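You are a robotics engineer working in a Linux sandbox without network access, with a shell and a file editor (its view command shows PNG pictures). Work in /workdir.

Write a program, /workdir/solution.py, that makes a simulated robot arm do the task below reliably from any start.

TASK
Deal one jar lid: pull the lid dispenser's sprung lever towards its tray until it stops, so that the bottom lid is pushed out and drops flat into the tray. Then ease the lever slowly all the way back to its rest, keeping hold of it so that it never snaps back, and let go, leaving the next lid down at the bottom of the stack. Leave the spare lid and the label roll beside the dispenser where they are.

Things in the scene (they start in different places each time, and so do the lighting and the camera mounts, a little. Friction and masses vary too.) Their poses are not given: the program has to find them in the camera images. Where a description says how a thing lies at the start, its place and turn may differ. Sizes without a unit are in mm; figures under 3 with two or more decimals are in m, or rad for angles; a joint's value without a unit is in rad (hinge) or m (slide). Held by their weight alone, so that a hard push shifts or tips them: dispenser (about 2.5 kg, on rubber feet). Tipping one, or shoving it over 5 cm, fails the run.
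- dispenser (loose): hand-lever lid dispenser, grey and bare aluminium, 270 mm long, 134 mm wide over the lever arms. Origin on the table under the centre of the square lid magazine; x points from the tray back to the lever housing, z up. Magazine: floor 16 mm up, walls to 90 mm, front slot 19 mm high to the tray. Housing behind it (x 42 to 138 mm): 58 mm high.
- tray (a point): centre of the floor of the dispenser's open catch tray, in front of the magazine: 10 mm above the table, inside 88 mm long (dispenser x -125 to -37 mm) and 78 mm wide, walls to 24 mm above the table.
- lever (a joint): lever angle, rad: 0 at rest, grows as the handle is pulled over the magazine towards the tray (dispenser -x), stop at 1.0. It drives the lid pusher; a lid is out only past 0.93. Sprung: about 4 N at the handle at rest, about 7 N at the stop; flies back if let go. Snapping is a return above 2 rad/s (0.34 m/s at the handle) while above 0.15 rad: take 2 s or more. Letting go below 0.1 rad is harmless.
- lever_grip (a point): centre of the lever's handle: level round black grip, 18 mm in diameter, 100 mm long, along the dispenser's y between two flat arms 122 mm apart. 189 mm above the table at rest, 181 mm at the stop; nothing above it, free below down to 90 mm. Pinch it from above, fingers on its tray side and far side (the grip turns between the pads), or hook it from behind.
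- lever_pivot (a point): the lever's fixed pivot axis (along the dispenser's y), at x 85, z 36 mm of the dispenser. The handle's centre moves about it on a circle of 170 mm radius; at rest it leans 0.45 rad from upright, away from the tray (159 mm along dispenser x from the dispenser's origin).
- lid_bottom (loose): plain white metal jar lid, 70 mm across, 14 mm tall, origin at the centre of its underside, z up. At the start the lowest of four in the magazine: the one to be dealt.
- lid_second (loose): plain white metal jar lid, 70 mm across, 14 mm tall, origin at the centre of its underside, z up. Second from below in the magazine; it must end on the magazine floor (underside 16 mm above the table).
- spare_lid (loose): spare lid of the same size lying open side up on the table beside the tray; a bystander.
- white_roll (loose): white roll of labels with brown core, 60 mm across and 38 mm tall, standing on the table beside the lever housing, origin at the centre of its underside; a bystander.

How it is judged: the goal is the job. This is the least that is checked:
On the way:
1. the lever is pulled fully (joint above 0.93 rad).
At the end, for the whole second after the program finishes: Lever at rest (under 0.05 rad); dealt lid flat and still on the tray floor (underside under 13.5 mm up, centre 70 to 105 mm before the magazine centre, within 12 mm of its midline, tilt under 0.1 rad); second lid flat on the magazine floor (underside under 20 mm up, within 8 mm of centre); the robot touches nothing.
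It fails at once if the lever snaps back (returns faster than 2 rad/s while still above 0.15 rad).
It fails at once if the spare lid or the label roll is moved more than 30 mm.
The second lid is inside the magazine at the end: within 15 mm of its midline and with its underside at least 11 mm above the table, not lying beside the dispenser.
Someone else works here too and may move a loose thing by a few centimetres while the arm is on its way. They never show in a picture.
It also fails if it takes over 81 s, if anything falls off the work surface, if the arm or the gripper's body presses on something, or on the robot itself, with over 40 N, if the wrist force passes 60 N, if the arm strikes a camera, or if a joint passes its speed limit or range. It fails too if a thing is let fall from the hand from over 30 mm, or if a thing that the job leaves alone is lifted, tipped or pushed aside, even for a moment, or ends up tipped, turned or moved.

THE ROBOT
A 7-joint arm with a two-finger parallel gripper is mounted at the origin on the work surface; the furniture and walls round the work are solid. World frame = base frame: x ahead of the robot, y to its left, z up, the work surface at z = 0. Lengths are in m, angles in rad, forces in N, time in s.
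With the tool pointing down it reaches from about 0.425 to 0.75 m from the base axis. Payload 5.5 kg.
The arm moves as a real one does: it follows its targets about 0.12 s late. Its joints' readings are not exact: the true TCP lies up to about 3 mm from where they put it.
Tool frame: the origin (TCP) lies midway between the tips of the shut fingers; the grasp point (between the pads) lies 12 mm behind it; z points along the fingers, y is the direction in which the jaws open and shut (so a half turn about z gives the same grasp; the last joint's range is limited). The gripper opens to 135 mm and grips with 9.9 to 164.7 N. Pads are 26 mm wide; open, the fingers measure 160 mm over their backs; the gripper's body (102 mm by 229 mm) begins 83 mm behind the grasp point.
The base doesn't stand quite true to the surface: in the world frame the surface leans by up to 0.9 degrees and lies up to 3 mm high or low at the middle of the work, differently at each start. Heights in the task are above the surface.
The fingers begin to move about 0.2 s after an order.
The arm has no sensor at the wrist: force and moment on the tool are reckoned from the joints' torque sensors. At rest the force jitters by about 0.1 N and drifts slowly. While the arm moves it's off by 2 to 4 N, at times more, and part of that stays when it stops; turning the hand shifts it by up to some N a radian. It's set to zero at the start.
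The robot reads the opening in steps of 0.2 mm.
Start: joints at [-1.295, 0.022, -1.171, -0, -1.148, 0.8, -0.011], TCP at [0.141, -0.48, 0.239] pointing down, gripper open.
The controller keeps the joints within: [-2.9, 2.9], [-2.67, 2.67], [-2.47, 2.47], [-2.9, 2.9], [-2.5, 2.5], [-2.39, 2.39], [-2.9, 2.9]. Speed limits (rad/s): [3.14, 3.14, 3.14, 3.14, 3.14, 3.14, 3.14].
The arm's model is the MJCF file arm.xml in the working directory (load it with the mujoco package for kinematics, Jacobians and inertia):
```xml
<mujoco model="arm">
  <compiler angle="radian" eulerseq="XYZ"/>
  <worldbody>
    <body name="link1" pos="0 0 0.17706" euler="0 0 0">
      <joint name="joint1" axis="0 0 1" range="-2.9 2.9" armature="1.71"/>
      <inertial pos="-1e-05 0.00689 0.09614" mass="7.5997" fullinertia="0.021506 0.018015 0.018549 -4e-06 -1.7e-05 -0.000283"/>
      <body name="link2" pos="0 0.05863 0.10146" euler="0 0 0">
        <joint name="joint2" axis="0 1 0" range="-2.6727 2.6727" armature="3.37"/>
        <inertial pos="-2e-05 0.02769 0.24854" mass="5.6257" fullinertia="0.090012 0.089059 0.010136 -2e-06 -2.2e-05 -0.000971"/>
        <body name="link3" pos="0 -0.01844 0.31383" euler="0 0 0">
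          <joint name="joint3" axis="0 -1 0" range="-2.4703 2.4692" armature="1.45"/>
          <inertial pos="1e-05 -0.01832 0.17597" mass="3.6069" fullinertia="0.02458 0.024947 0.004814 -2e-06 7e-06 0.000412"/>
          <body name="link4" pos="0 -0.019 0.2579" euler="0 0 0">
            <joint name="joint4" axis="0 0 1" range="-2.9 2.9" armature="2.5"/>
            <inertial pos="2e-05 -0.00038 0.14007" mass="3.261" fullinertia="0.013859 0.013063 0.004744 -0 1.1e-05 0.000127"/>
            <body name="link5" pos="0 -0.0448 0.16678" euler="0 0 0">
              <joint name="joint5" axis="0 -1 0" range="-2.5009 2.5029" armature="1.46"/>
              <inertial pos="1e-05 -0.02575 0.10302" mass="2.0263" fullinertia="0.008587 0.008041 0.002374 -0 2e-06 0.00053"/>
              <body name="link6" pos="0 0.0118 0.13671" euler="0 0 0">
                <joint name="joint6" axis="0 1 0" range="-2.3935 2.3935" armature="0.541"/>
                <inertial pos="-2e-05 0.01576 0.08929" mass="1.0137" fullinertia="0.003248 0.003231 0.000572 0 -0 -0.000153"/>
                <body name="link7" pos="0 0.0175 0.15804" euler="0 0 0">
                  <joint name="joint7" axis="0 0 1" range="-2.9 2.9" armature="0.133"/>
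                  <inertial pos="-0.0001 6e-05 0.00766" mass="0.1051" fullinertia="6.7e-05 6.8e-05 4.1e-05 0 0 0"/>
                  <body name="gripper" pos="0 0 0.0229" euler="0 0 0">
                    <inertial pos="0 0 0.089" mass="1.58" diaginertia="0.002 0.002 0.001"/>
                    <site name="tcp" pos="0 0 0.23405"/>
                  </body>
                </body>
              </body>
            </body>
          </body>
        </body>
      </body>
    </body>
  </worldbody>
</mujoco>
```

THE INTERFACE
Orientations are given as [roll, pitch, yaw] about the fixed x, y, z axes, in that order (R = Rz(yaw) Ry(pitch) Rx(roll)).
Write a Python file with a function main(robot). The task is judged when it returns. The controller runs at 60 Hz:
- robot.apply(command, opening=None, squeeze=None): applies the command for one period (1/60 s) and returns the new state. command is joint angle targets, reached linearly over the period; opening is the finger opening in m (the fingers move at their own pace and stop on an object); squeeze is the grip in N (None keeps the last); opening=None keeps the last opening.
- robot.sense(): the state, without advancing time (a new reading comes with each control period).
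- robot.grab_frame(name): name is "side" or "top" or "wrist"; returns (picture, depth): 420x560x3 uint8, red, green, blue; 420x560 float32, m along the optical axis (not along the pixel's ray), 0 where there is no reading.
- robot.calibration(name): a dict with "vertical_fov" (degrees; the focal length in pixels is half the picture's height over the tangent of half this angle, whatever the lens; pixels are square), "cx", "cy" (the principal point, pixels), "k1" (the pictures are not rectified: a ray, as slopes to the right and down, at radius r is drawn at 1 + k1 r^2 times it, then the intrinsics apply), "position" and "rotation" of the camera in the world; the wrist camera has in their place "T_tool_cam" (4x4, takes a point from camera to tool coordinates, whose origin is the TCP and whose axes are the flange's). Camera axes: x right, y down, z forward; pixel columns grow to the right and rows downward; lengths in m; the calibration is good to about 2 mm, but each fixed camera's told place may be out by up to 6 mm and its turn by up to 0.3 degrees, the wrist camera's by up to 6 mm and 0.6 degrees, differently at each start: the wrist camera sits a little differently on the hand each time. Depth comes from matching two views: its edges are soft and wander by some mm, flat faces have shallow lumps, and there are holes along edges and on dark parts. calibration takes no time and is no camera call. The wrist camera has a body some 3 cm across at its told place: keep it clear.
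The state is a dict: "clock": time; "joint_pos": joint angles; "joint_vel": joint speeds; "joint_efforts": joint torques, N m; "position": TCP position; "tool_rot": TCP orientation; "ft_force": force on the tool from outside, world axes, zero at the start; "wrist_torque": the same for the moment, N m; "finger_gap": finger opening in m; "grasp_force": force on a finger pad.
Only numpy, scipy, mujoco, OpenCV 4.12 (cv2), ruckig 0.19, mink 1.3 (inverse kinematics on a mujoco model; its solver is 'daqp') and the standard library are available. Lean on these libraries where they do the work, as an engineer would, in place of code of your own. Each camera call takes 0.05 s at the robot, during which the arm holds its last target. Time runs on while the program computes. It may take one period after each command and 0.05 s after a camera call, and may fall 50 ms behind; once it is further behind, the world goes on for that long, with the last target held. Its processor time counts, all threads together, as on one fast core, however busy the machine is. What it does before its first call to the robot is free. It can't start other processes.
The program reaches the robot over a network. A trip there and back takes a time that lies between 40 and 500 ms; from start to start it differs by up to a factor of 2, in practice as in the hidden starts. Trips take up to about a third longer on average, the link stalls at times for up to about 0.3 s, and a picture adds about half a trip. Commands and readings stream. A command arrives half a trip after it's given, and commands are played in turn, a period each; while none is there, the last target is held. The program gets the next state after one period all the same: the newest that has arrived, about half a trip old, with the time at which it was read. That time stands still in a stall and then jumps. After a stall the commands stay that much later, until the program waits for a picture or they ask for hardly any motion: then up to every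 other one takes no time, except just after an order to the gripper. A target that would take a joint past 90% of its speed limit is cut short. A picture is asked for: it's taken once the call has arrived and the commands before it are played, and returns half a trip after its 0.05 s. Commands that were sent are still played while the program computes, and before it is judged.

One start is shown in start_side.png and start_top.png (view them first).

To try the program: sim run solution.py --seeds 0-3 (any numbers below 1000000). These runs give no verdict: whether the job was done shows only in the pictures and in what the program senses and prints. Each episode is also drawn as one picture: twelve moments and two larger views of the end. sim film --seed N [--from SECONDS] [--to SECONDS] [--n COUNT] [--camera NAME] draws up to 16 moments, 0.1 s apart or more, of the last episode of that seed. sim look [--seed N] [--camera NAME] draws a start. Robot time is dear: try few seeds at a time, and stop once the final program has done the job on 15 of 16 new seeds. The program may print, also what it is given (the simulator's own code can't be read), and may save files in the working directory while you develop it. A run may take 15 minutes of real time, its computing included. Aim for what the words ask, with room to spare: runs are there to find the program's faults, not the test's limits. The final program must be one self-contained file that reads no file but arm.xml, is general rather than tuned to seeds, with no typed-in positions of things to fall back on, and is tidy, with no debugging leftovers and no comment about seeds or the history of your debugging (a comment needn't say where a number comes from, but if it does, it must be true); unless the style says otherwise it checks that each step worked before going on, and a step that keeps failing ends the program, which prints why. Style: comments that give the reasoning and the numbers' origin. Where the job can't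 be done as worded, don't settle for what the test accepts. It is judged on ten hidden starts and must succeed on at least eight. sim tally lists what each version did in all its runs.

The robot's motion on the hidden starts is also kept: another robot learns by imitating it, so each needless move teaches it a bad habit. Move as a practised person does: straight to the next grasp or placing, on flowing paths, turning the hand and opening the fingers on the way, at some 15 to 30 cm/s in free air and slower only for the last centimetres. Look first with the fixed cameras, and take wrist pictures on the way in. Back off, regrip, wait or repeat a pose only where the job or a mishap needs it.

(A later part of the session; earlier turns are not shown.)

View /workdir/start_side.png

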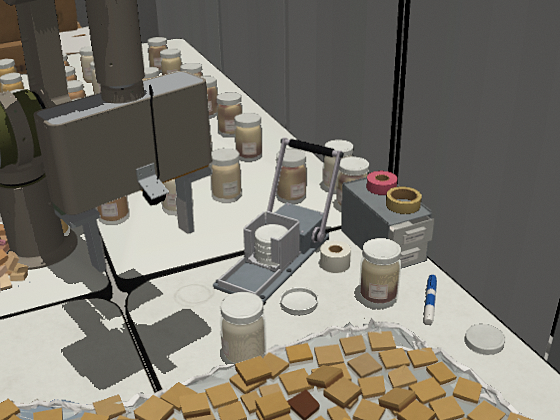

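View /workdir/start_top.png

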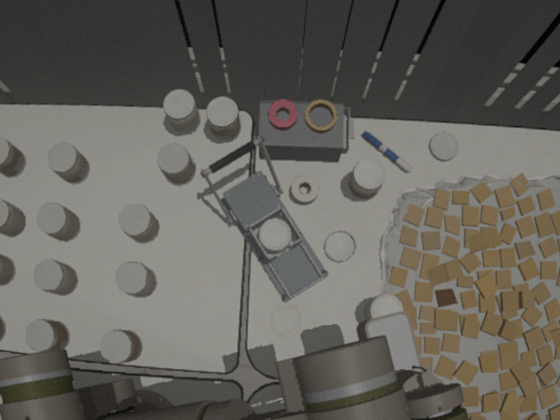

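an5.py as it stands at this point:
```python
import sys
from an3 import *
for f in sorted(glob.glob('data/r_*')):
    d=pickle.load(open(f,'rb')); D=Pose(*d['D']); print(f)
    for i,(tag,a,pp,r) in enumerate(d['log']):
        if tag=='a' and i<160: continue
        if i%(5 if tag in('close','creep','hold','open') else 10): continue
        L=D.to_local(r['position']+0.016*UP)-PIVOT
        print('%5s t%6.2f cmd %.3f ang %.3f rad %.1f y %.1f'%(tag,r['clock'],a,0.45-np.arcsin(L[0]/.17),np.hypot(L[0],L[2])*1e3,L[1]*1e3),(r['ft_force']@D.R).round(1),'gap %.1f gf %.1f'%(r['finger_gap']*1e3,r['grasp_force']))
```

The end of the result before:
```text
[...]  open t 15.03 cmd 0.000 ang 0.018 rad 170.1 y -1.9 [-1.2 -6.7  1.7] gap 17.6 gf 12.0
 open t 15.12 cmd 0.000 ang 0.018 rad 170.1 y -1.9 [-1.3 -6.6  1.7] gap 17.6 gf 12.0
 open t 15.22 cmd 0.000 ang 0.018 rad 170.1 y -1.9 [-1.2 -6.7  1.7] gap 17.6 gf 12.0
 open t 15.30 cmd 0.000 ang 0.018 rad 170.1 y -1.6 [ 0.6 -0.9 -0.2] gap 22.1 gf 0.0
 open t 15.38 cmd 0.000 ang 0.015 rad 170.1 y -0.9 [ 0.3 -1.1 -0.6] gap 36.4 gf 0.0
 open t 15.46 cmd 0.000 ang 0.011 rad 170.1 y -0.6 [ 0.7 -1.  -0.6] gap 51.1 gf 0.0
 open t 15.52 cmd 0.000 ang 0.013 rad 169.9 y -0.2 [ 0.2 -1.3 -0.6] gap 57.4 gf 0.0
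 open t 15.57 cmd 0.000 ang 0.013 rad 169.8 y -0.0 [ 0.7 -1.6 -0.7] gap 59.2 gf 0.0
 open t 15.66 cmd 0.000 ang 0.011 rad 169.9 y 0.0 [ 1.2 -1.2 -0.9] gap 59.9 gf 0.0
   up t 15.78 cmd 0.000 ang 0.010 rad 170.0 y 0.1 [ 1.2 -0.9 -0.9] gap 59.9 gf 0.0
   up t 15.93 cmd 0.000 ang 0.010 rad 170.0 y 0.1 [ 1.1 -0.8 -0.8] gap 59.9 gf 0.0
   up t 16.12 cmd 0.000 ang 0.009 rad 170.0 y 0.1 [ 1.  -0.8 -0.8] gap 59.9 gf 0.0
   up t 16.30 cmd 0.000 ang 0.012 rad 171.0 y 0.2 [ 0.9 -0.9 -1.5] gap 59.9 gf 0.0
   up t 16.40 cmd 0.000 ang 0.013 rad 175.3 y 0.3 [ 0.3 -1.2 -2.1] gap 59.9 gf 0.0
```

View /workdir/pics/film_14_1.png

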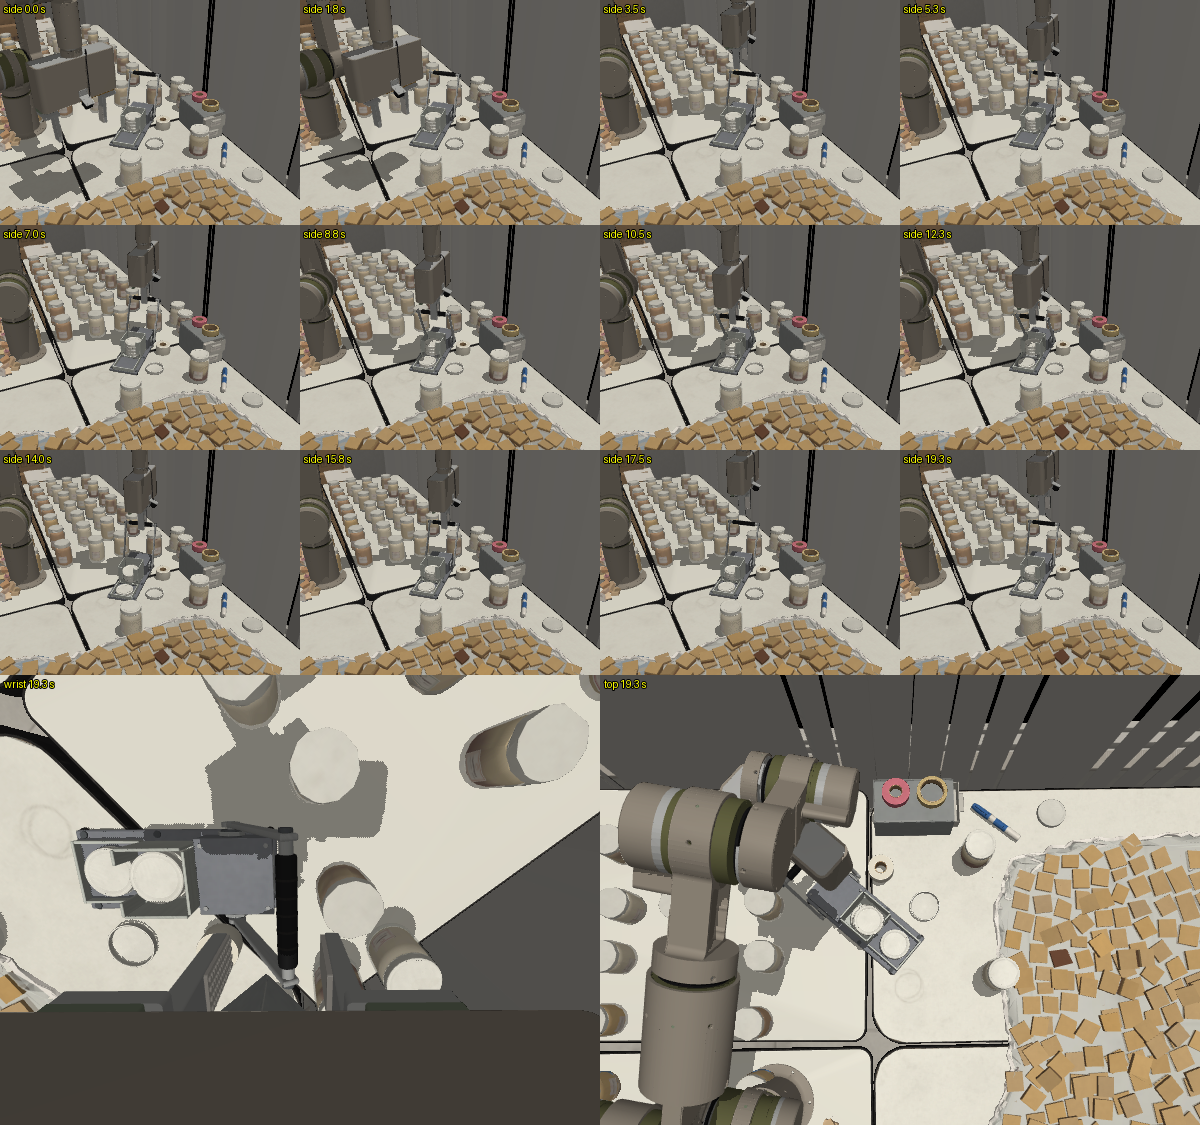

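```bash
cd /workdir; rm data/r_*; sed -i "s/for i in range(90): cmd(st\['p'\],st\['y'\],0.0,12)/for i in range(80): cmd(st['p'],st['y'],0.0195,40)/; s/arc(0.96,1.03,1.4,/arc(0.96,1.02,1.0,/; s/arc(1.03,1.03,0.6)/arc(1.02,1.02,0.9)/; s/arc(1.03,0.01,3.2)/arc(1.02,0.01,3.2)/; s/^    def look(n):/    def look(n):\n        for i in range(12): cmd(st['p'],st['y'])/" probe3.py; sim run probe3.py --seeds 0-1; python an5.py | grep -v '^ down'
```

```text
seed 0: ran (19.02 s, 0.06 s of it while the program computed)
  peaks (forces smoothed over 0.04 s; joint_speed as a share of its limit): {'wrist_N': 16.08, 'joint_speed': 0.28}
  printed:
    moved [-0.00319147 -0.00271529 -0.0088003 ]
    shoved [-3.30603966e-03 -1.62110083e-03  8.98916053e-06] 0.002620591861763888
seed 1: ran (19.42 s, 0.05 s of it while the program computed)
  peaks (forces smoothed over 0.04 s; joint_speed as a share of its limit): {'wrist_N': 17.97, 'joint_speed': 0.26}
  printed:
    moved [-0.00235069 -0.01342861 -0.00019972]
    shoved [-7.47137249e-03  1.66331652e-03  4.71557479e-05] -0.00292028522656107
seed 0 drawn, picture: /workdir/pics/film_16_0.png
seed 1 drawn, picture: /workdir/pics/film_16_1.png
2 run
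data/r_2155.pkl
    a t  3.12 cmd 0.000 ang 0.397 rad 214.0 y 17.4 [ 4.   0.7 -0.3] gap 90.0 gf 0.0
    a t  3.28 cmd 0.000 ang 0.218 rad 217.4 y 16.7 [ 3.7  0.5 -0.2] gap 90.0 gf 0.0
close t  5.05 cmd 0.000 ang -0.018 rad 212.5 y 11.2 [4.  1.2 0.9] gap 90.0 gf 0.0
close t  5.16 cmd 0.000 ang -0.011 rad 199.4 y 8.0 [4.4 1.2 2.1] gap 90.0 gf 0.0
close t  5.24 cmd 0.000 ang -0.004 rad 190.5 y 5.8 [5.2 1.5 0.7] gap 90.0 gf 0.0
close t  5.33 cmd 0.000 ang 0.001 rad 183.8 y 4.0 [4.9 1.9 1.7] gap 90.0 gf 0.0
close t  5.42 cmd 0.000 ang 0.005 rad 176.8 y 2.0 [3.7 0.4 1.4] gap 90.0 gf 0.0
close t  5.50 cmd 0.000 ang 0.008 rad 172.4 y 0.9 [2.9 0.6 1. ] gap 90.0 gf 0.0
close t  5.57 cmd 0.000 ang 0.010 rad 170.8 y 0.4 [3.6 0.5 1.2] gap 90.0 gf 0.0
close t  5.65 cmd 0.000 ang 0.010 rad 170.2 y 0.1 [2.9 1.2 1.3] gap 90.0 gf 0.0
close t  5.75 cmd 0.000 ang 0.010 rad 170.1 y 0.0 [3.  1.2 1.7] gap 87.7 gf 0.0
close t  5.81 cmd 0.000 ang 0.010 rad 170.1 y -0.0 [2.8 1.2 1.7] gap 79.0 gf 0.0
close t  5.89 cmd 0.000 ang 0.010 rad 170.1 y -0.0 [2.8 1.2 1.7] gap 63.2 gf 0.0
close t  5.97 cmd 0.000 ang 0.010 rad 170.1 y -0.0 [2.8 1.3 1.7] gap 46.6 gf 0.0
close t  6.07 cmd 0.000 ang 0.010 rad 170.1 y -0.0 [2.8 1.2 1.7] gap 28.1 gf 0.0
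close t  6.17 cmd 0.000 ang 0.009 rad 170.1 y -0.1 [8.1 2.3 3.2] gap 20.5 gf 2.6
close t  6.25 cmd 0.000 ang 0.008 rad 170.2 y -0.2 [10.6  5.   7.9] gap 19.8 gf 4.0
close t  6.33 cmd 0.000 ang 0.008 rad 170.2 y -0.2 [11.1  5.2  8.8] gap 19.6 gf 4.3
 pull t  6.49 cmd 0.011 ang 0.008 rad 170.3 y -0.3 [10.2  6.8  7.4] gap 19.6 gf 3.9
 pull t  6.67 cmd 0.027 ang 0.008 rad 170.3 y -0.3 [10.3  6.8  7.5] gap 19.6 gf 3.9
 pull t  6.81 cmd 0.068 ang 0.008 rad 170.3 y -0.3 [10.4  6.8  7.4] gap 19.6 gf 3.9
 pull t  6.99 cmd 0.141 ang 0.008 rad 170.3 y -0.3 [10.3  6.8  7.4] gap 19.6 gf 3.9
 pull t  7.14 cmd 0.242 ang 0.010 rad 170.1 y -0.6 [10.2  5.9  7.1] gap 19.6 gf 3.9
 pull t  7.32 cmd 0.365 ang 0.035 rad 168.3 y -2.4 [10.5  4.9  7.7] gap 19.6 gf 4.1
 pull t  7.50 cmd 0.498 ang 0.100 rad 167.6 y -3.6 [10.5  5.   7. ] gap 19.6 gf 3.9
 pull t  7.64 cmd 0.631 ang 0.169 rad 167.5 y -3.9 [11.5  1.9  6.9] gap 19.6 gf 3.8
 pull t  7.83 cmd 0.750 ang 0.295 rad 167.1 y -3.7 [11.   0.4  7.2] gap 19.6 gf 3.5
 pull t  7.95 cmd 0.846 ang 0.386 rad 166.8 y -3.7 [ 9.9 -1.5  6.8] gap 19.6 gf 3.2
 pull t  8.15 cmd 0.912 ang 0.548 rad 166.4 y -3.5 [10.7  0.5  6.8] gap 19.6 gf 2.9
 pull t  8.31 cmd 0.948 ang 0.670 rad 166.3 y -3.4 [8.3 0.4 5.5] gap 19.6 gf 2.8
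 pull t  8.50 cmd 0.960 ang 0.796 rad 166.4 y -3.3 [7.7 0.7 5.2] gap 19.6 gf 2.6
creep t  8.68 cmd 0.965 ang 0.873 rad 167.0 y -3.1 [ 8.3 -1.   3.7] gap 19.6 gf 2.8
creep t  8.75 cmd 0.970 ang 0.897 rad 167.2 y -3.1 [ 8.5 -0.5  5. ] gap 19.6 gf 2.6
creep t  8.82 cmd 0.975 ang 0.918 rad 167.4 y -3.0 [8.  0.  5.1] gap 19.6 gf 2.6
creep t  8.91 cmd 0.980 ang 0.935 rad 167.4 y -2.9 [7.7 0.2 5.5] gap 19.6 gf 2.6
creep t  8.99 cmd 0.985 ang 0.946 rad 167.4 y -2.9 [ 8.6 -0.1  4.2] gap 19.6 gf 2.7
creep t  9.07 cmd 0.990 ang 0.951 rad 167.5 y -2.9 [ 8.6 -0.7  4. ] gap 19.6 gf 2.7
creep t  9.14 cmd 0.995 ang 0.954 rad 167.5 y -2.9 [ 8.4 -0.8  4.6] gap 19.6 gf 2.7
creep t  9.22 cmd 1.000 ang 0.958 rad 167.5 y -2.9 [ 8.5 -0.8  5.2] gap 19.6 gf 2.6
creep t  9.31 cmd 1.005 ang 0.963 rad 167.6 y -2.9 [ 8.6 -0.2  5.2] gap 19.6 gf 2.5
creep t  9.37 cmd 1.010 ang 0.967 rad 167.6 y -2.9 [ 8.3 -0.3  5.6] gap 19.6 gf 2.5
creep t  9.50 cmd 1.015 ang 0.975 rad 167.6 y -2.8 [ 8.4 -0.7  5.3] gap 19.6 gf 2.5
creep t  9.58 cmd 1.020 ang 0.980 rad 167.6 y -2.8 [ 8.6 -0.1  5.6] gap 19.6 gf 2.5
 hold t  9.67 cmd 1.020 ang 0.985 rad 167.6 y -2.7 [ 8.7 -0.5  5.6] gap 19.6 gf 2.5
 hold t  9.75 cmd 1.020 ang 0.990 rad 167.6 y -2.7 [8.8 0.  6.3] gap 19.6 gf 2.6
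 hold t  9.78 cmd 1.020 ang 0.992 rad 167.6 y -2.7 [8.4 0.3 6.2] gap 19.6 gf 2.5
 hold t  9.83 cmd 1.020 ang 0.995 rad 167.6 y -2.7 [8.3 0.2 6.1] gap 19.6 gf 2.5
 hold t  9.99 cmd 1.020 ang 1.004 rad 167.6 y -2.7 [10.7  1.1  7.8] gap 19.6 gf 4.1
 hold t 10.06 cmd 1.020 ang 1.006 rad 167.7 y -2.8 [15.1  2.1 10.2] gap 19.6 gf 6.1
 hold t 10.17 cmd 1.020 ang 1.008 rad 167.7 y -2.8 [17.4  2.6 11.7] gap 19.6 gf 7.3
 hold t 10.23 cmd 1.020 ang 1.008 rad 167.7 y -2.8 [17.4  2.6 11.6] gap 19.6 gf 7.3
 hold t 10.31 cmd 1.020 ang 1.008 rad 167.7 y -2.8 [17.4  2.6 11.6] gap 19.6 gf 7.3
 hold t 10.40 cmd 1.020 ang 1.008 rad 167.7 y -2.8 [17.4  2.6 11.6] gap 19.6 gf 7.3
 hold t 10.51 cmd 0.000 ang 1.008 rad 167.7 y -2.8 [17.5  2.6 11.7] gap 19.6 gf 7.3
 hold t 10.57 cmd 0.000 ang 1.008 rad 167.7 y -2.8 [17.4  2.6 11.7] gap 19.6 gf 7.3
 hold t 10.62 cmd 0.000 ang 1.008 rad 167.7 y -2.8 [17.4  2.6 11.6] gap 19.6 gf 7.3
 back t 11.50 cmd 1.019 ang 1.008 rad 167.7 y -2.8 [17.4  2.5 11.6] gap 19.6 gf 7.3
 back t 11.68 cmd 1.012 ang 1.008 rad 167.7 y -2.8 [17.4  2.4 11.6] gap 19.6 gf 7.3
 back t 11.82 cmd 0.993 ang 1.008 rad 167.7 y -2.8 [17.4  2.5 11.6] gap 19.6 gf 7.3
 back t 11.99 cmd 0.959 ang 1.008 rad 167.7 y -2.8 [17.4  2.4 11.7] gap 19.6 gf 7.3
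 back t 12.18 cmd 0.910 ang 1.008 rad 167.7 y -2.8 [17.4  2.4 11.6] gap 19.6 gf 7.3
 back t 12.35 cmd 0.845 ang 1.007 rad 167.7 y -2.8 [14.4  1.9 12.7] gap 19.6 gf 5.9
 back t 12.52 cmd 0.768 ang 0.986 rad 167.0 y -2.8 [8.9 5.4 2.9] gap 19.6 gf 3.3
 back t 12.68 cmd 0.679 ang 0.945 rad 167.5 y -3.1 [11.6  3.  -1.4] gap 19.6 gf 4.2
 back t 12.82 cmd 0.584 ang 0.894 rad 167.4 y -3.0 [11.6  0.4 -3.9] gap 19.6 gf 4.2
 back t 13.02 cmd 0.485 ang 0.824 rad 167.1 y -2.3 [ 9.1 -3.4 -4.8] gap 19.6 gf 3.7
 back t 13.18 cmd 0.388 ang 0.743 rad 166.6 y -1.6 [ 8.2 -0.7 -5.7] gap 19.6 gf 3.3
 back t 13.30 cmd 0.297 ang 0.679 rad 166.4 y -1.5 [ 9.3  0.1 -4.3] gap 19.6 gf 2.9
 back t 13.52 cmd 0.214 ang 0.554 rad 166.1 y -1.4 [ 8.9  0.1 -2.9] gap 19.6 gf 2.4
 back t 13.68 cmd 0.144 ang 0.451 rad 167.6 y -0.9 [ 7.8 -0.2 -3.4] gap 19.6 gf 2.1
 back t 13.86 cmd 0.089 ang 0.343 rad 169.0 y -0.5 [ 8.3  0.7 -4.6] gap 19.6 gf 1.9
 back t 14.02 cmd 0.049 ang 0.257 rad 169.6 y -0.2 [ 7.5  0.2 -3.6] gap 19.6 gf 1.8
 back t 14.17 cmd 0.024 ang 0.186 rad 169.9 y -0.1 [ 7.5  0.6 -2.1] gap 19.6 gf 1.7
 back t 14.32 cmd 0.013 ang 0.128 rad 169.9 y 0.0 [ 6.6  0.9 -2.8] gap 19.6 gf 1.7
 back t 14.47 cmd 0.010 ang 0.079 rad 170.0 y 0.2 [ 5.9  1.  -3.3] gap 19.6 gf 1.6
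 back t 14.66 cmd 0.010 ang 0.043 rad 169.9 y 0.6 [ 3.6  1.5 -0.6] gap 19.4 gf 0.0
 back t 14.79 cmd 0.010 ang 0.032 rad 170.1 y 0.6 [-7.   1.3 10. ] gap 19.6 gf 5.1
 back t 15.01 cmd 0.010 ang 0.021 rad 170.1 y 0.6 [-6.9  1.7 10.1] gap 19.6 gf 5.1
 open t 15.10 cmd 0.000 ang 0.020 rad 170.1 y 0.6 [-7.2  1.8 10.3] gap 19.6 gf 5.1
 open t 15.18 cmd 0.000 ang 0.020 rad 170.1 y 0.6 [-7.2  1.8 10.3] gap 19.6 gf 5.1
 open t 15.26 cmd 0.000 ang 0.020 rad 170.1 y 0.6 [-7.2  1.8 10.2] gap 19.6 gf 5.1
 open t 15.34 cmd 0.000 ang 0.020 rad 170.1 y 0.6 [-7.2  1.8 10.2] gap 19.6 gf 5.1
 open t 15.41 cmd 0.000 ang 0.020 rad 170.1 y 0.6 [-7.2  1.8 10.2] gap 19.6 gf 5.1
 open t 15.49 cmd 0.000 ang 0.020 rad 170.1 y 0.6 [-7.2  1.8 10.2] gap 19.6 gf 5.1
 open t 15.53 cmd 0.000 ang 0.020 rad 170.1 y 0.6 [-7.2  1.8 10.2] gap 19.6 gf 5.1
 open t 15.68 cmd 0.000 ang 0.020 rad 170.1 y 0.6 [-7.2  1.8 10.2] gap 19.6 gf 5.1
 open t 15.75 cmd 0.000 ang 0.020 rad 170.1 y 0.6 [-4.1  1.7  7.3] gap 21.1 gf 4.4
 open t 15.83 cmd 0.000 ang 0.016 rad 170.3 y 0.4 [ 3.6  0.6 -0.1] gap 33.7 gf 0.0
 open t 15.92 cmd 0.000 ang 0.013 rad 170.4 y 0.4 [ 2.8  2.1 -0.5] gap 49.7 gf 0.0
 open t 16.02 cmd 0.000 ang 0.011 rad 170.4 y 0.5 [ 2.4  2.1 -0.2] gap 58.9 gf 0.0
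   up t 16.18 cmd 0.000 ang 0.011 rad 170.4 y 0.5 [ 2.3  2.  -0.3] gap 59.9 gf 0.0
   up t 16.32 cmd 0.000 ang 0.011 rad 170.4 y 0.6 [ 2.3  2.1 -0.2] gap 59.9 gf 0.0
   up t 16.52 cmd 0.000 ang 0.011 rad 170.4 y 0.6 [ 2.3  2.  -0.2] gap 59.9 gf 0.0
   up t 16.68 cmd 0.000 ang 0.011 rad 170.4 y 0.6 [ 2.2  2.1 -0.2] gap 59.9 gf 0.0
   up t 16.84 cmd 0.000 ang -0.001 rad 179.3 y -2.7 [ 3.1  1.6 -1.4] gap 59.9 gf 0.0
   up t 17.02 cmd 0.000 ang 0.003 rad 197.8 y -1.9 [ 1.7  0.6 -0.5] gap 59.9 gf 0.0
data/r_3026.pkl
    a t  3.10 cmd 0.000 ang 0.194 rad 227.9 y -15.3 [ 3.8  0.9 -1.6] gap 90.0 gf 0.0
    a t  3.25 cmd 0.000 ang 0.092 rad 232.1 y -5.6 [ 3.  -0.8  0.1] gap 90.0 gf 0.0
close t  4.90 cmd 0.000 ang -0.012 rad 209.1 y 3.4 [ 1.1 -0.4 -0.7] gap 90.0 gf 0.0
close t  5.00 cmd 0.000 ang -0.008 rad 196.1 y 3.5 [ 0.7 -0.7 -1.9] gap 90.0 gf 0.0
close t  5.08 cmd 0.000 ang -0.005 rad 186.8 y 3.6 [ 1.9 -1.3 -0.7] gap 90.0 gf 0.0
close t  5.17 cmd 0.000 ang -0.002 rad 177.6 y 3.7 [ 0.9 -2.  -0.6] gap 90.0 gf 0.0
close t  5.21 cmd 0.000 ang -0.000 rad 174.6 y 3.5 [ 0.6 -1.8 -0.3] gap 90.0 gf 0.0
close t  5.34 cmd 0.000 ang 0.005 rad 170.2 y 2.1 [ 1.2 -0.9 -0.7] gap 90.0 gf 0.0
close t  5.42 cmd 0.000 ang 0.006 rad 170.0 y 1.3 [ 1.4 -1.1 -0.1] gap 90.0 gf 0.0
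close t  5.49 cmd 0.000 ang 0.007 rad 170.2 y 0.8 [ 1.6 -1.1 -0.1] gap 89.8 gf 0.0
close t  5.60 cmd 0.000 ang 0.008 rad 170.2 y 0.3 [ 1.4 -1.  -0.4] gap 74.5 gf 0.0
close t  5.67 cmd 0.000 ang 0.009 rad 170.2 y 0.2 [ 1.6 -1.1 -0.3] gap 59.9 gf 0.0
close t  5.75 cmd 0.000 ang 0.009 rad 170.1 y 0.1 [ 1.7 -1.1 -0.4] gap 44.8 gf 0.0
close t  5.83 cmd 0.000 ang 0.010 rad 170.1 y 0.0 [ 1.6 -1.  -0.5] gap 28.1 gf 0.0
close t  5.92 cmd 0.000 ang 0.006 rad 170.4 y -0.1 [7.1 0.7 1.7] gap 21.1 gf 2.7
close t  6.01 cmd 0.000 ang 0.002 rad 170.6 y -0.3 [8.2 2.5 3. ] gap 19.8 gf 3.3
close t  6.06 cmd 0.000 ang 0.002 rad 170.6 y -0.3 [8.5 2.6 3.3] gap 19.6 gf 3.4
close t  6.17 cmd 0.000 ang 0.002 rad 170.7 y -0.3 [8.5 2.8 3.4] gap 19.6 gf 3.5
 pull t  6.33 cmd 0.011 ang 0.002 rad 170.7 y -0.3 [8.6 2.8 3.4] gap 19.6 gf 3.5
 pull t  6.51 cmd 0.027 ang 0.002 rad 170.7 y -0.3 [8.5 2.7 3.4] gap 19.6 gf 3.5
 pull t  6.67 cmd 0.068 ang 0.002 rad 170.7 y -0.3 [8.5 2.8 3.4] gap 19.6 gf 3.5
 pull t  6.83 cmd 0.141 ang 0.005 rad 170.8 y -0.2 [ 5.8  0.2 -1.9] gap 19.6 gf 2.2
 pull t  7.01 cmd 0.242 ang 0.027 rad 170.9 y -0.1 [ 6.7 -0.1 -0.5] gap 19.6 gf 2.7
 pull t  7.17 cmd 0.365 ang 0.070 rad 171.2 y -0.1 [7.7 1.8 2. ] gap 19.6 gf 3.0
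 pull t  7.33 cmd 0.498 ang 0.135 rad 171.6 y -0.1 [9.4 2.3 2.3] gap 19.6 gf 3.4
 pull t  7.49 cmd 0.631 ang 0.223 rad 172.0 y -0.1 [11.3  2.8  5.3] gap 19.6 gf 3.7
 pull t  7.67 cmd 0.750 ang 0.351 rad 171.7 y -0.4 [10.6  2.9  5. ] gap 19.6 gf 3.4
 pull t  7.84 cmd 0.846 ang 0.486 rad 171.3 y -0.6 [9.6 1.7 5.4] gap 19.6 gf 3.0
 pull t  8.00 cmd 0.912 ang 0.611 rad 171.0 y -0.6 [7.9 0.4 5.3] gap 19.6 gf 2.8
 pull t  8.18 cmd 0.948 ang 0.736 rad 170.7 y -0.6 [7.7 0.9 4.5] gap 19.6 gf 2.7
 pull t  8.32 cmd 0.960 ang 0.824 rad 170.5 y -0.6 [ 6.7 -1.3  6.6] gap 19.6 gf 2.6
creep t  8.49 cmd 0.965 ang 0.900 rad 170.2 y -0.3 [ 7.  -1.3  5.2] gap 19.6 gf 2.5
creep t  8.60 cmd 0.970 ang 0.931 rad 170.0 y -0.2 [ 7.2 -1.4  4.3] gap 19.6 gf 2.5
creep t  8.68 cmd 0.975 ang 0.946 rad 170.0 y -0.1 [ 6.4 -1.5  4.5] gap 19.6 gf 2.4
creep t  8.74 cmd 0.980 ang 0.952 rad 170.0 y -0.1 [ 6.8 -1.4  4.6] gap 19.6 gf 2.5
creep t  8.80 cmd 0.985 ang 0.955 rad 170.0 y -0.1 [ 7.  -1.3  4.7] gap 19.6 gf 2.4
creep t  8.93 cmd 0.990 ang 0.960 rad 170.0 y -0.1 [ 7.1 -1.3  4.9] gap 19.6 gf 2.4
creep t  8.99 cmd 0.995 ang 0.964 rad 169.9 y -0.0 [ 6.8 -1.9  5.1] gap 19.6 gf 2.4
creep t  9.07 cmd 1.000 ang 0.969 rad 170.0 y -0.0 [ 6.5 -2.5  4.7] gap 19.6 gf 2.5
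creep t  9.18 cmd 1.005 ang 0.975 rad 170.0 y 0.0 [ 6.4 -2.1  5. ] gap 19.6 gf 2.4
creep t  9.25 cmd 1.010 ang 0.980 rad 170.0 y 0.0 [ 6.4 -2.3  5.3] gap 19.6 gf 2.4
creep t  9.33 cmd 1.015 ang 0.985 rad 170.0 y 0.0 [ 6.6 -1.9  5.5] gap 19.6 gf 2.4
creep t  9.43 cmd 1.020 ang 0.991 rad 170.0 y 0.1 [ 6.4 -2.   5. ] gap 19.6 gf 2.4
 hold t  9.45 cmd 1.020 ang 0.992 rad 170.0 y 0.1 [ 6.4 -2.   4.9] gap 19.6 gf 2.4
 hold t  9.57 cmd 1.020 ang 0.999 rad 170.0 y 0.1 [ 6.9 -2.   4.7] gap 19.6 gf 2.4
 hold t  9.67 cmd 1.020 ang 1.001 rad 169.9 y -0.0 [ 8.8 -0.7  7.5] gap 19.6 gf 3.5
 hold t  9.75 cmd 1.020 ang 1.002 rad 169.9 y -0.1 [10.2  0.2  9.1] gap 19.6 gf 4.1
 hold t  9.84 cmd 1.020 ang 1.003 rad 169.8 y -0.2 [11.9  1.  10.3] gap 19.6 gf 4.9
 hold t  9.93 cmd 1.020 ang 1.003 rad 169.8 y -0.3 [12.7  1.8 11.9] gap 19.6 gf 5.4
 hold t 10.01 cmd 1.020 ang 1.003 rad 169.8 y -0.3 [12.8  1.6 11.9] gap 19.6 gf 5.4
 hold t 10.09 cmd 1.020 ang 1.003 rad 169.8 y -0.3 [12.7  1.6 12. ] gap 19.6 gf 5.4
 hold t 10.17 cmd 1.020 ang 1.003 rad 169.8 y -0.3 [12.8  1.6 12. ] gap 19.6 gf 5.4
 hold t 10.25 cmd 1.020 ang 1.003 rad 169.8 y -0.3 [12.8  1.6 12. ] gap 19.6 gf 5.4
 hold t 10.34 cmd 0.000 ang 1.003 rad 169.8 y -0.3 [12.8  1.6 12. ] gap 19.6 gf 5.4
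 hold t 10.43 cmd 0.000 ang 1.003 rad 169.8 y -0.3 [12.9  1.6 12. ] gap 19.6 gf 5.4
 hold t 10.50 cmd 0.000 ang 1.003 rad 169.8 y -0.3 [12.8  1.7 12. ] gap 19.6 gf 5.4
 back t 11.29 cmd 1.019 ang 1.003 rad 169.8 y -0.3 [12.8  1.6 11.9] gap 19.6 gf 5.4
 back t 11.46 cmd 1.012 ang 1.003 rad 169.8 y -0.3 [12.8  1.6 12. ] gap 19.6 gf 5.4
 back t 11.59 cmd 0.993 ang 1.003 rad 169.8 y -0.3 [12.8  1.7 12. ] gap 19.6 gf 5.4
 back t 11.78 cmd 0.959 ang 1.003 rad 169.8 y -0.2 [12.8  1.7 11.9] gap 19.6 gf 5.4
 back t 11.92 cmd 0.910 ang 1.003 rad 169.8 y -0.3 [12.8  1.7 11.9] gap 19.6 gf 5.4
 back t 12.12 cmd 0.845 ang 0.991 rad 169.9 y -1.0 [10.3  5.2 -1.5] gap 19.6 gf 4.1
 back t 12.24 cmd 0.768 ang 0.981 rad 170.2 y -1.5 [10.1  5.2 -3.9] gap 19.6 gf 4.4
 back t 12.44 cmd 0.679 ang 0.924 rad 170.1 y -1.9 [ 9.5  5.4 -6.1] gap 19.6 gf 4.5
 back t 12.60 cmd 0.584 ang 0.869 rad 169.9 y -2.0 [10.2  4.7 -6.6] gap 19.6 gf 4.1
 back t 12.78 cmd 0.485 ang 0.789 rad 169.5 y -2.3 [10.4  3.4 -8.5] gap 19.6 gf 3.9
 back t 12.93 cmd 0.388 ang 0.716 rad 169.5 y -2.5 [ 9.3  0.1 -7.2] gap 19.6 gf 3.3
 back t 13.12 cmd 0.297 ang 0.608 rad 169.3 y -2.7 [ 7.7  0.3 -5.3] gap 19.6 gf 2.7
 back t 13.28 cmd 0.214 ang 0.511 rad 169.1 y -2.9 [ 6.2 -2.7 -6. ] gap 19.6 gf 2.3
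 back t 13.45 cmd 0.144 ang 0.404 rad 169.7 y -2.1 [ 3.1 -2.1 -3.7] gap 19.6 gf 2.1
 back t 13.62 cmd 0.089 ang 0.304 rad 169.8 y -1.0 [ 4.9 -3.6 -3.8] gap 19.6 gf 2.0
 back t 13.76 cmd 0.049 ang 0.230 rad 169.8 y -0.3 [ 6.3 -2.9 -4.6] gap 19.6 gf 1.8
 back t 13.94 cmd 0.024 ang 0.151 rad 169.7 y 0.2 [ 3.3 -1.5 -3.7] gap 19.6 gf 1.7
 back t 14.12 cmd 0.013 ang 0.092 rad 169.7 y 0.3 [ 3.6 -0.1 -3.3] gap 19.6 gf 1.6
 back t 14.25 cmd 0.010 ang 0.058 rad 169.8 y 0.3 [ 3.6  0.3 -3.1] gap 19.6 gf 1.5
 back t 14.45 cmd 0.010 ang 0.026 rad 169.9 y 0.2 [ 3.9 -0.4 -3.3] gap 19.6 gf 1.5
 back t 14.59 cmd 0.010 ang 0.019 rad 169.8 y 0.2 [ 0.7 -0.9 -0.2] gap 19.4 gf 0.0
 back t 14.79 cmd 0.010 ang 0.013 rad 169.9 y 0.1 [ 0.8 -0.6 -0.5] gap 19.4 gf 0.0
 open t 14.82 cmd 0.000 ang 0.013 rad 169.9 y 0.1 [ 0.8 -0.7 -0.5] gap 19.4 gf 0.0
 open t 14.88 cmd 0.000 ang 0.013 rad 169.9 y 0.1 [ 0.8 -0.7 -0.5] gap 19.4 gf 0.0
 open t 15.02 cmd 0.000 ang 0.013 rad 169.9 y 0.1 [ 0.8 -0.7 -0.5] gap 19.4 gf 0.0
 open t 15.11 cmd 0.000 ang 0.012 rad 169.9 y 0.1 [ 0.8 -0.7 -0.5] gap 19.4 gf 0.0
 open t 15.19 cmd 0.000 ang 0.012 rad 169.9 y 0.1 [ 0.7 -0.7 -0.4] gap 19.4 gf 0.0
 open t 15.28 cmd 0.000 ang 0.012 rad 169.9 y 0.1 [ 0.7 -0.8 -0.4] gap 19.4 gf 0.0
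 open t 15.37 cmd 0.000 ang 0.012 rad 169.9 y 0.2 [ 0.7 -0.8 -0.4] gap 19.4 gf 0.0
 open t 15.44 cmd 0.000 ang 0.012 rad 169.9 y 0.2 [ 0.7 -0.8 -0.4] gap 26.3 gf 0.0
 open t 15.50 cmd 0.000 ang 0.012 rad 169.9 y 0.2 [ 0.7 -0.8 -0.4] gap 36.5 gf 0.0
 open t 15.57 cmd 0.000 ang 0.012 rad 169.9 y 0.2 [ 0.7 -0.8 -0.4] gap 49.5 gf 0.0
 open t 15.64 cmd 0.000 ang 0.012 rad 169.9 y 0.2 [ 0.7 -0.8 -0.4] gap 57.8 gf 0.0
 open t 15.77 cmd 0.000 ang 0.012 rad 169.9 y 0.1 [ 0.8 -0.8 -0.4] gap 59.8 gf 0.0
   up t 15.92 cmd 0.000 ang 0.012 rad 169.9 y 0.2 [ 0.7 -0.8 -0.4] gap 59.9 gf 0.0
   up t 16.10 cmd 0.000 ang 0.012 rad 169.9 y 0.2 [ 0.8 -0.7 -0.4] gap 59.9 gf 0.0
   up t 16.28 cmd 0.000 ang 0.012 rad 169.9 y 0.2 [ 0.7 -0.7 -0.5] gap 59.9 gf 0.0
   up t 16.40 cmd 0.000 ang 0.006 rad 171.5 y -0.1 [-0.2 -0.8 -1.1] gap 59.9 gf 0.0
   up t 16.61 cmd 0.000 ang 0.006 rad 184.5 y -0.1 [ 2.2  0.7 -2.5] gap 59.9 gf 0.0
   up t 16.77 cmd 0.000 ang 0.008 rad 201.1 y 0.2 [ 1.8  0.1 -3.6] gap 59.9 gf 0.0
```

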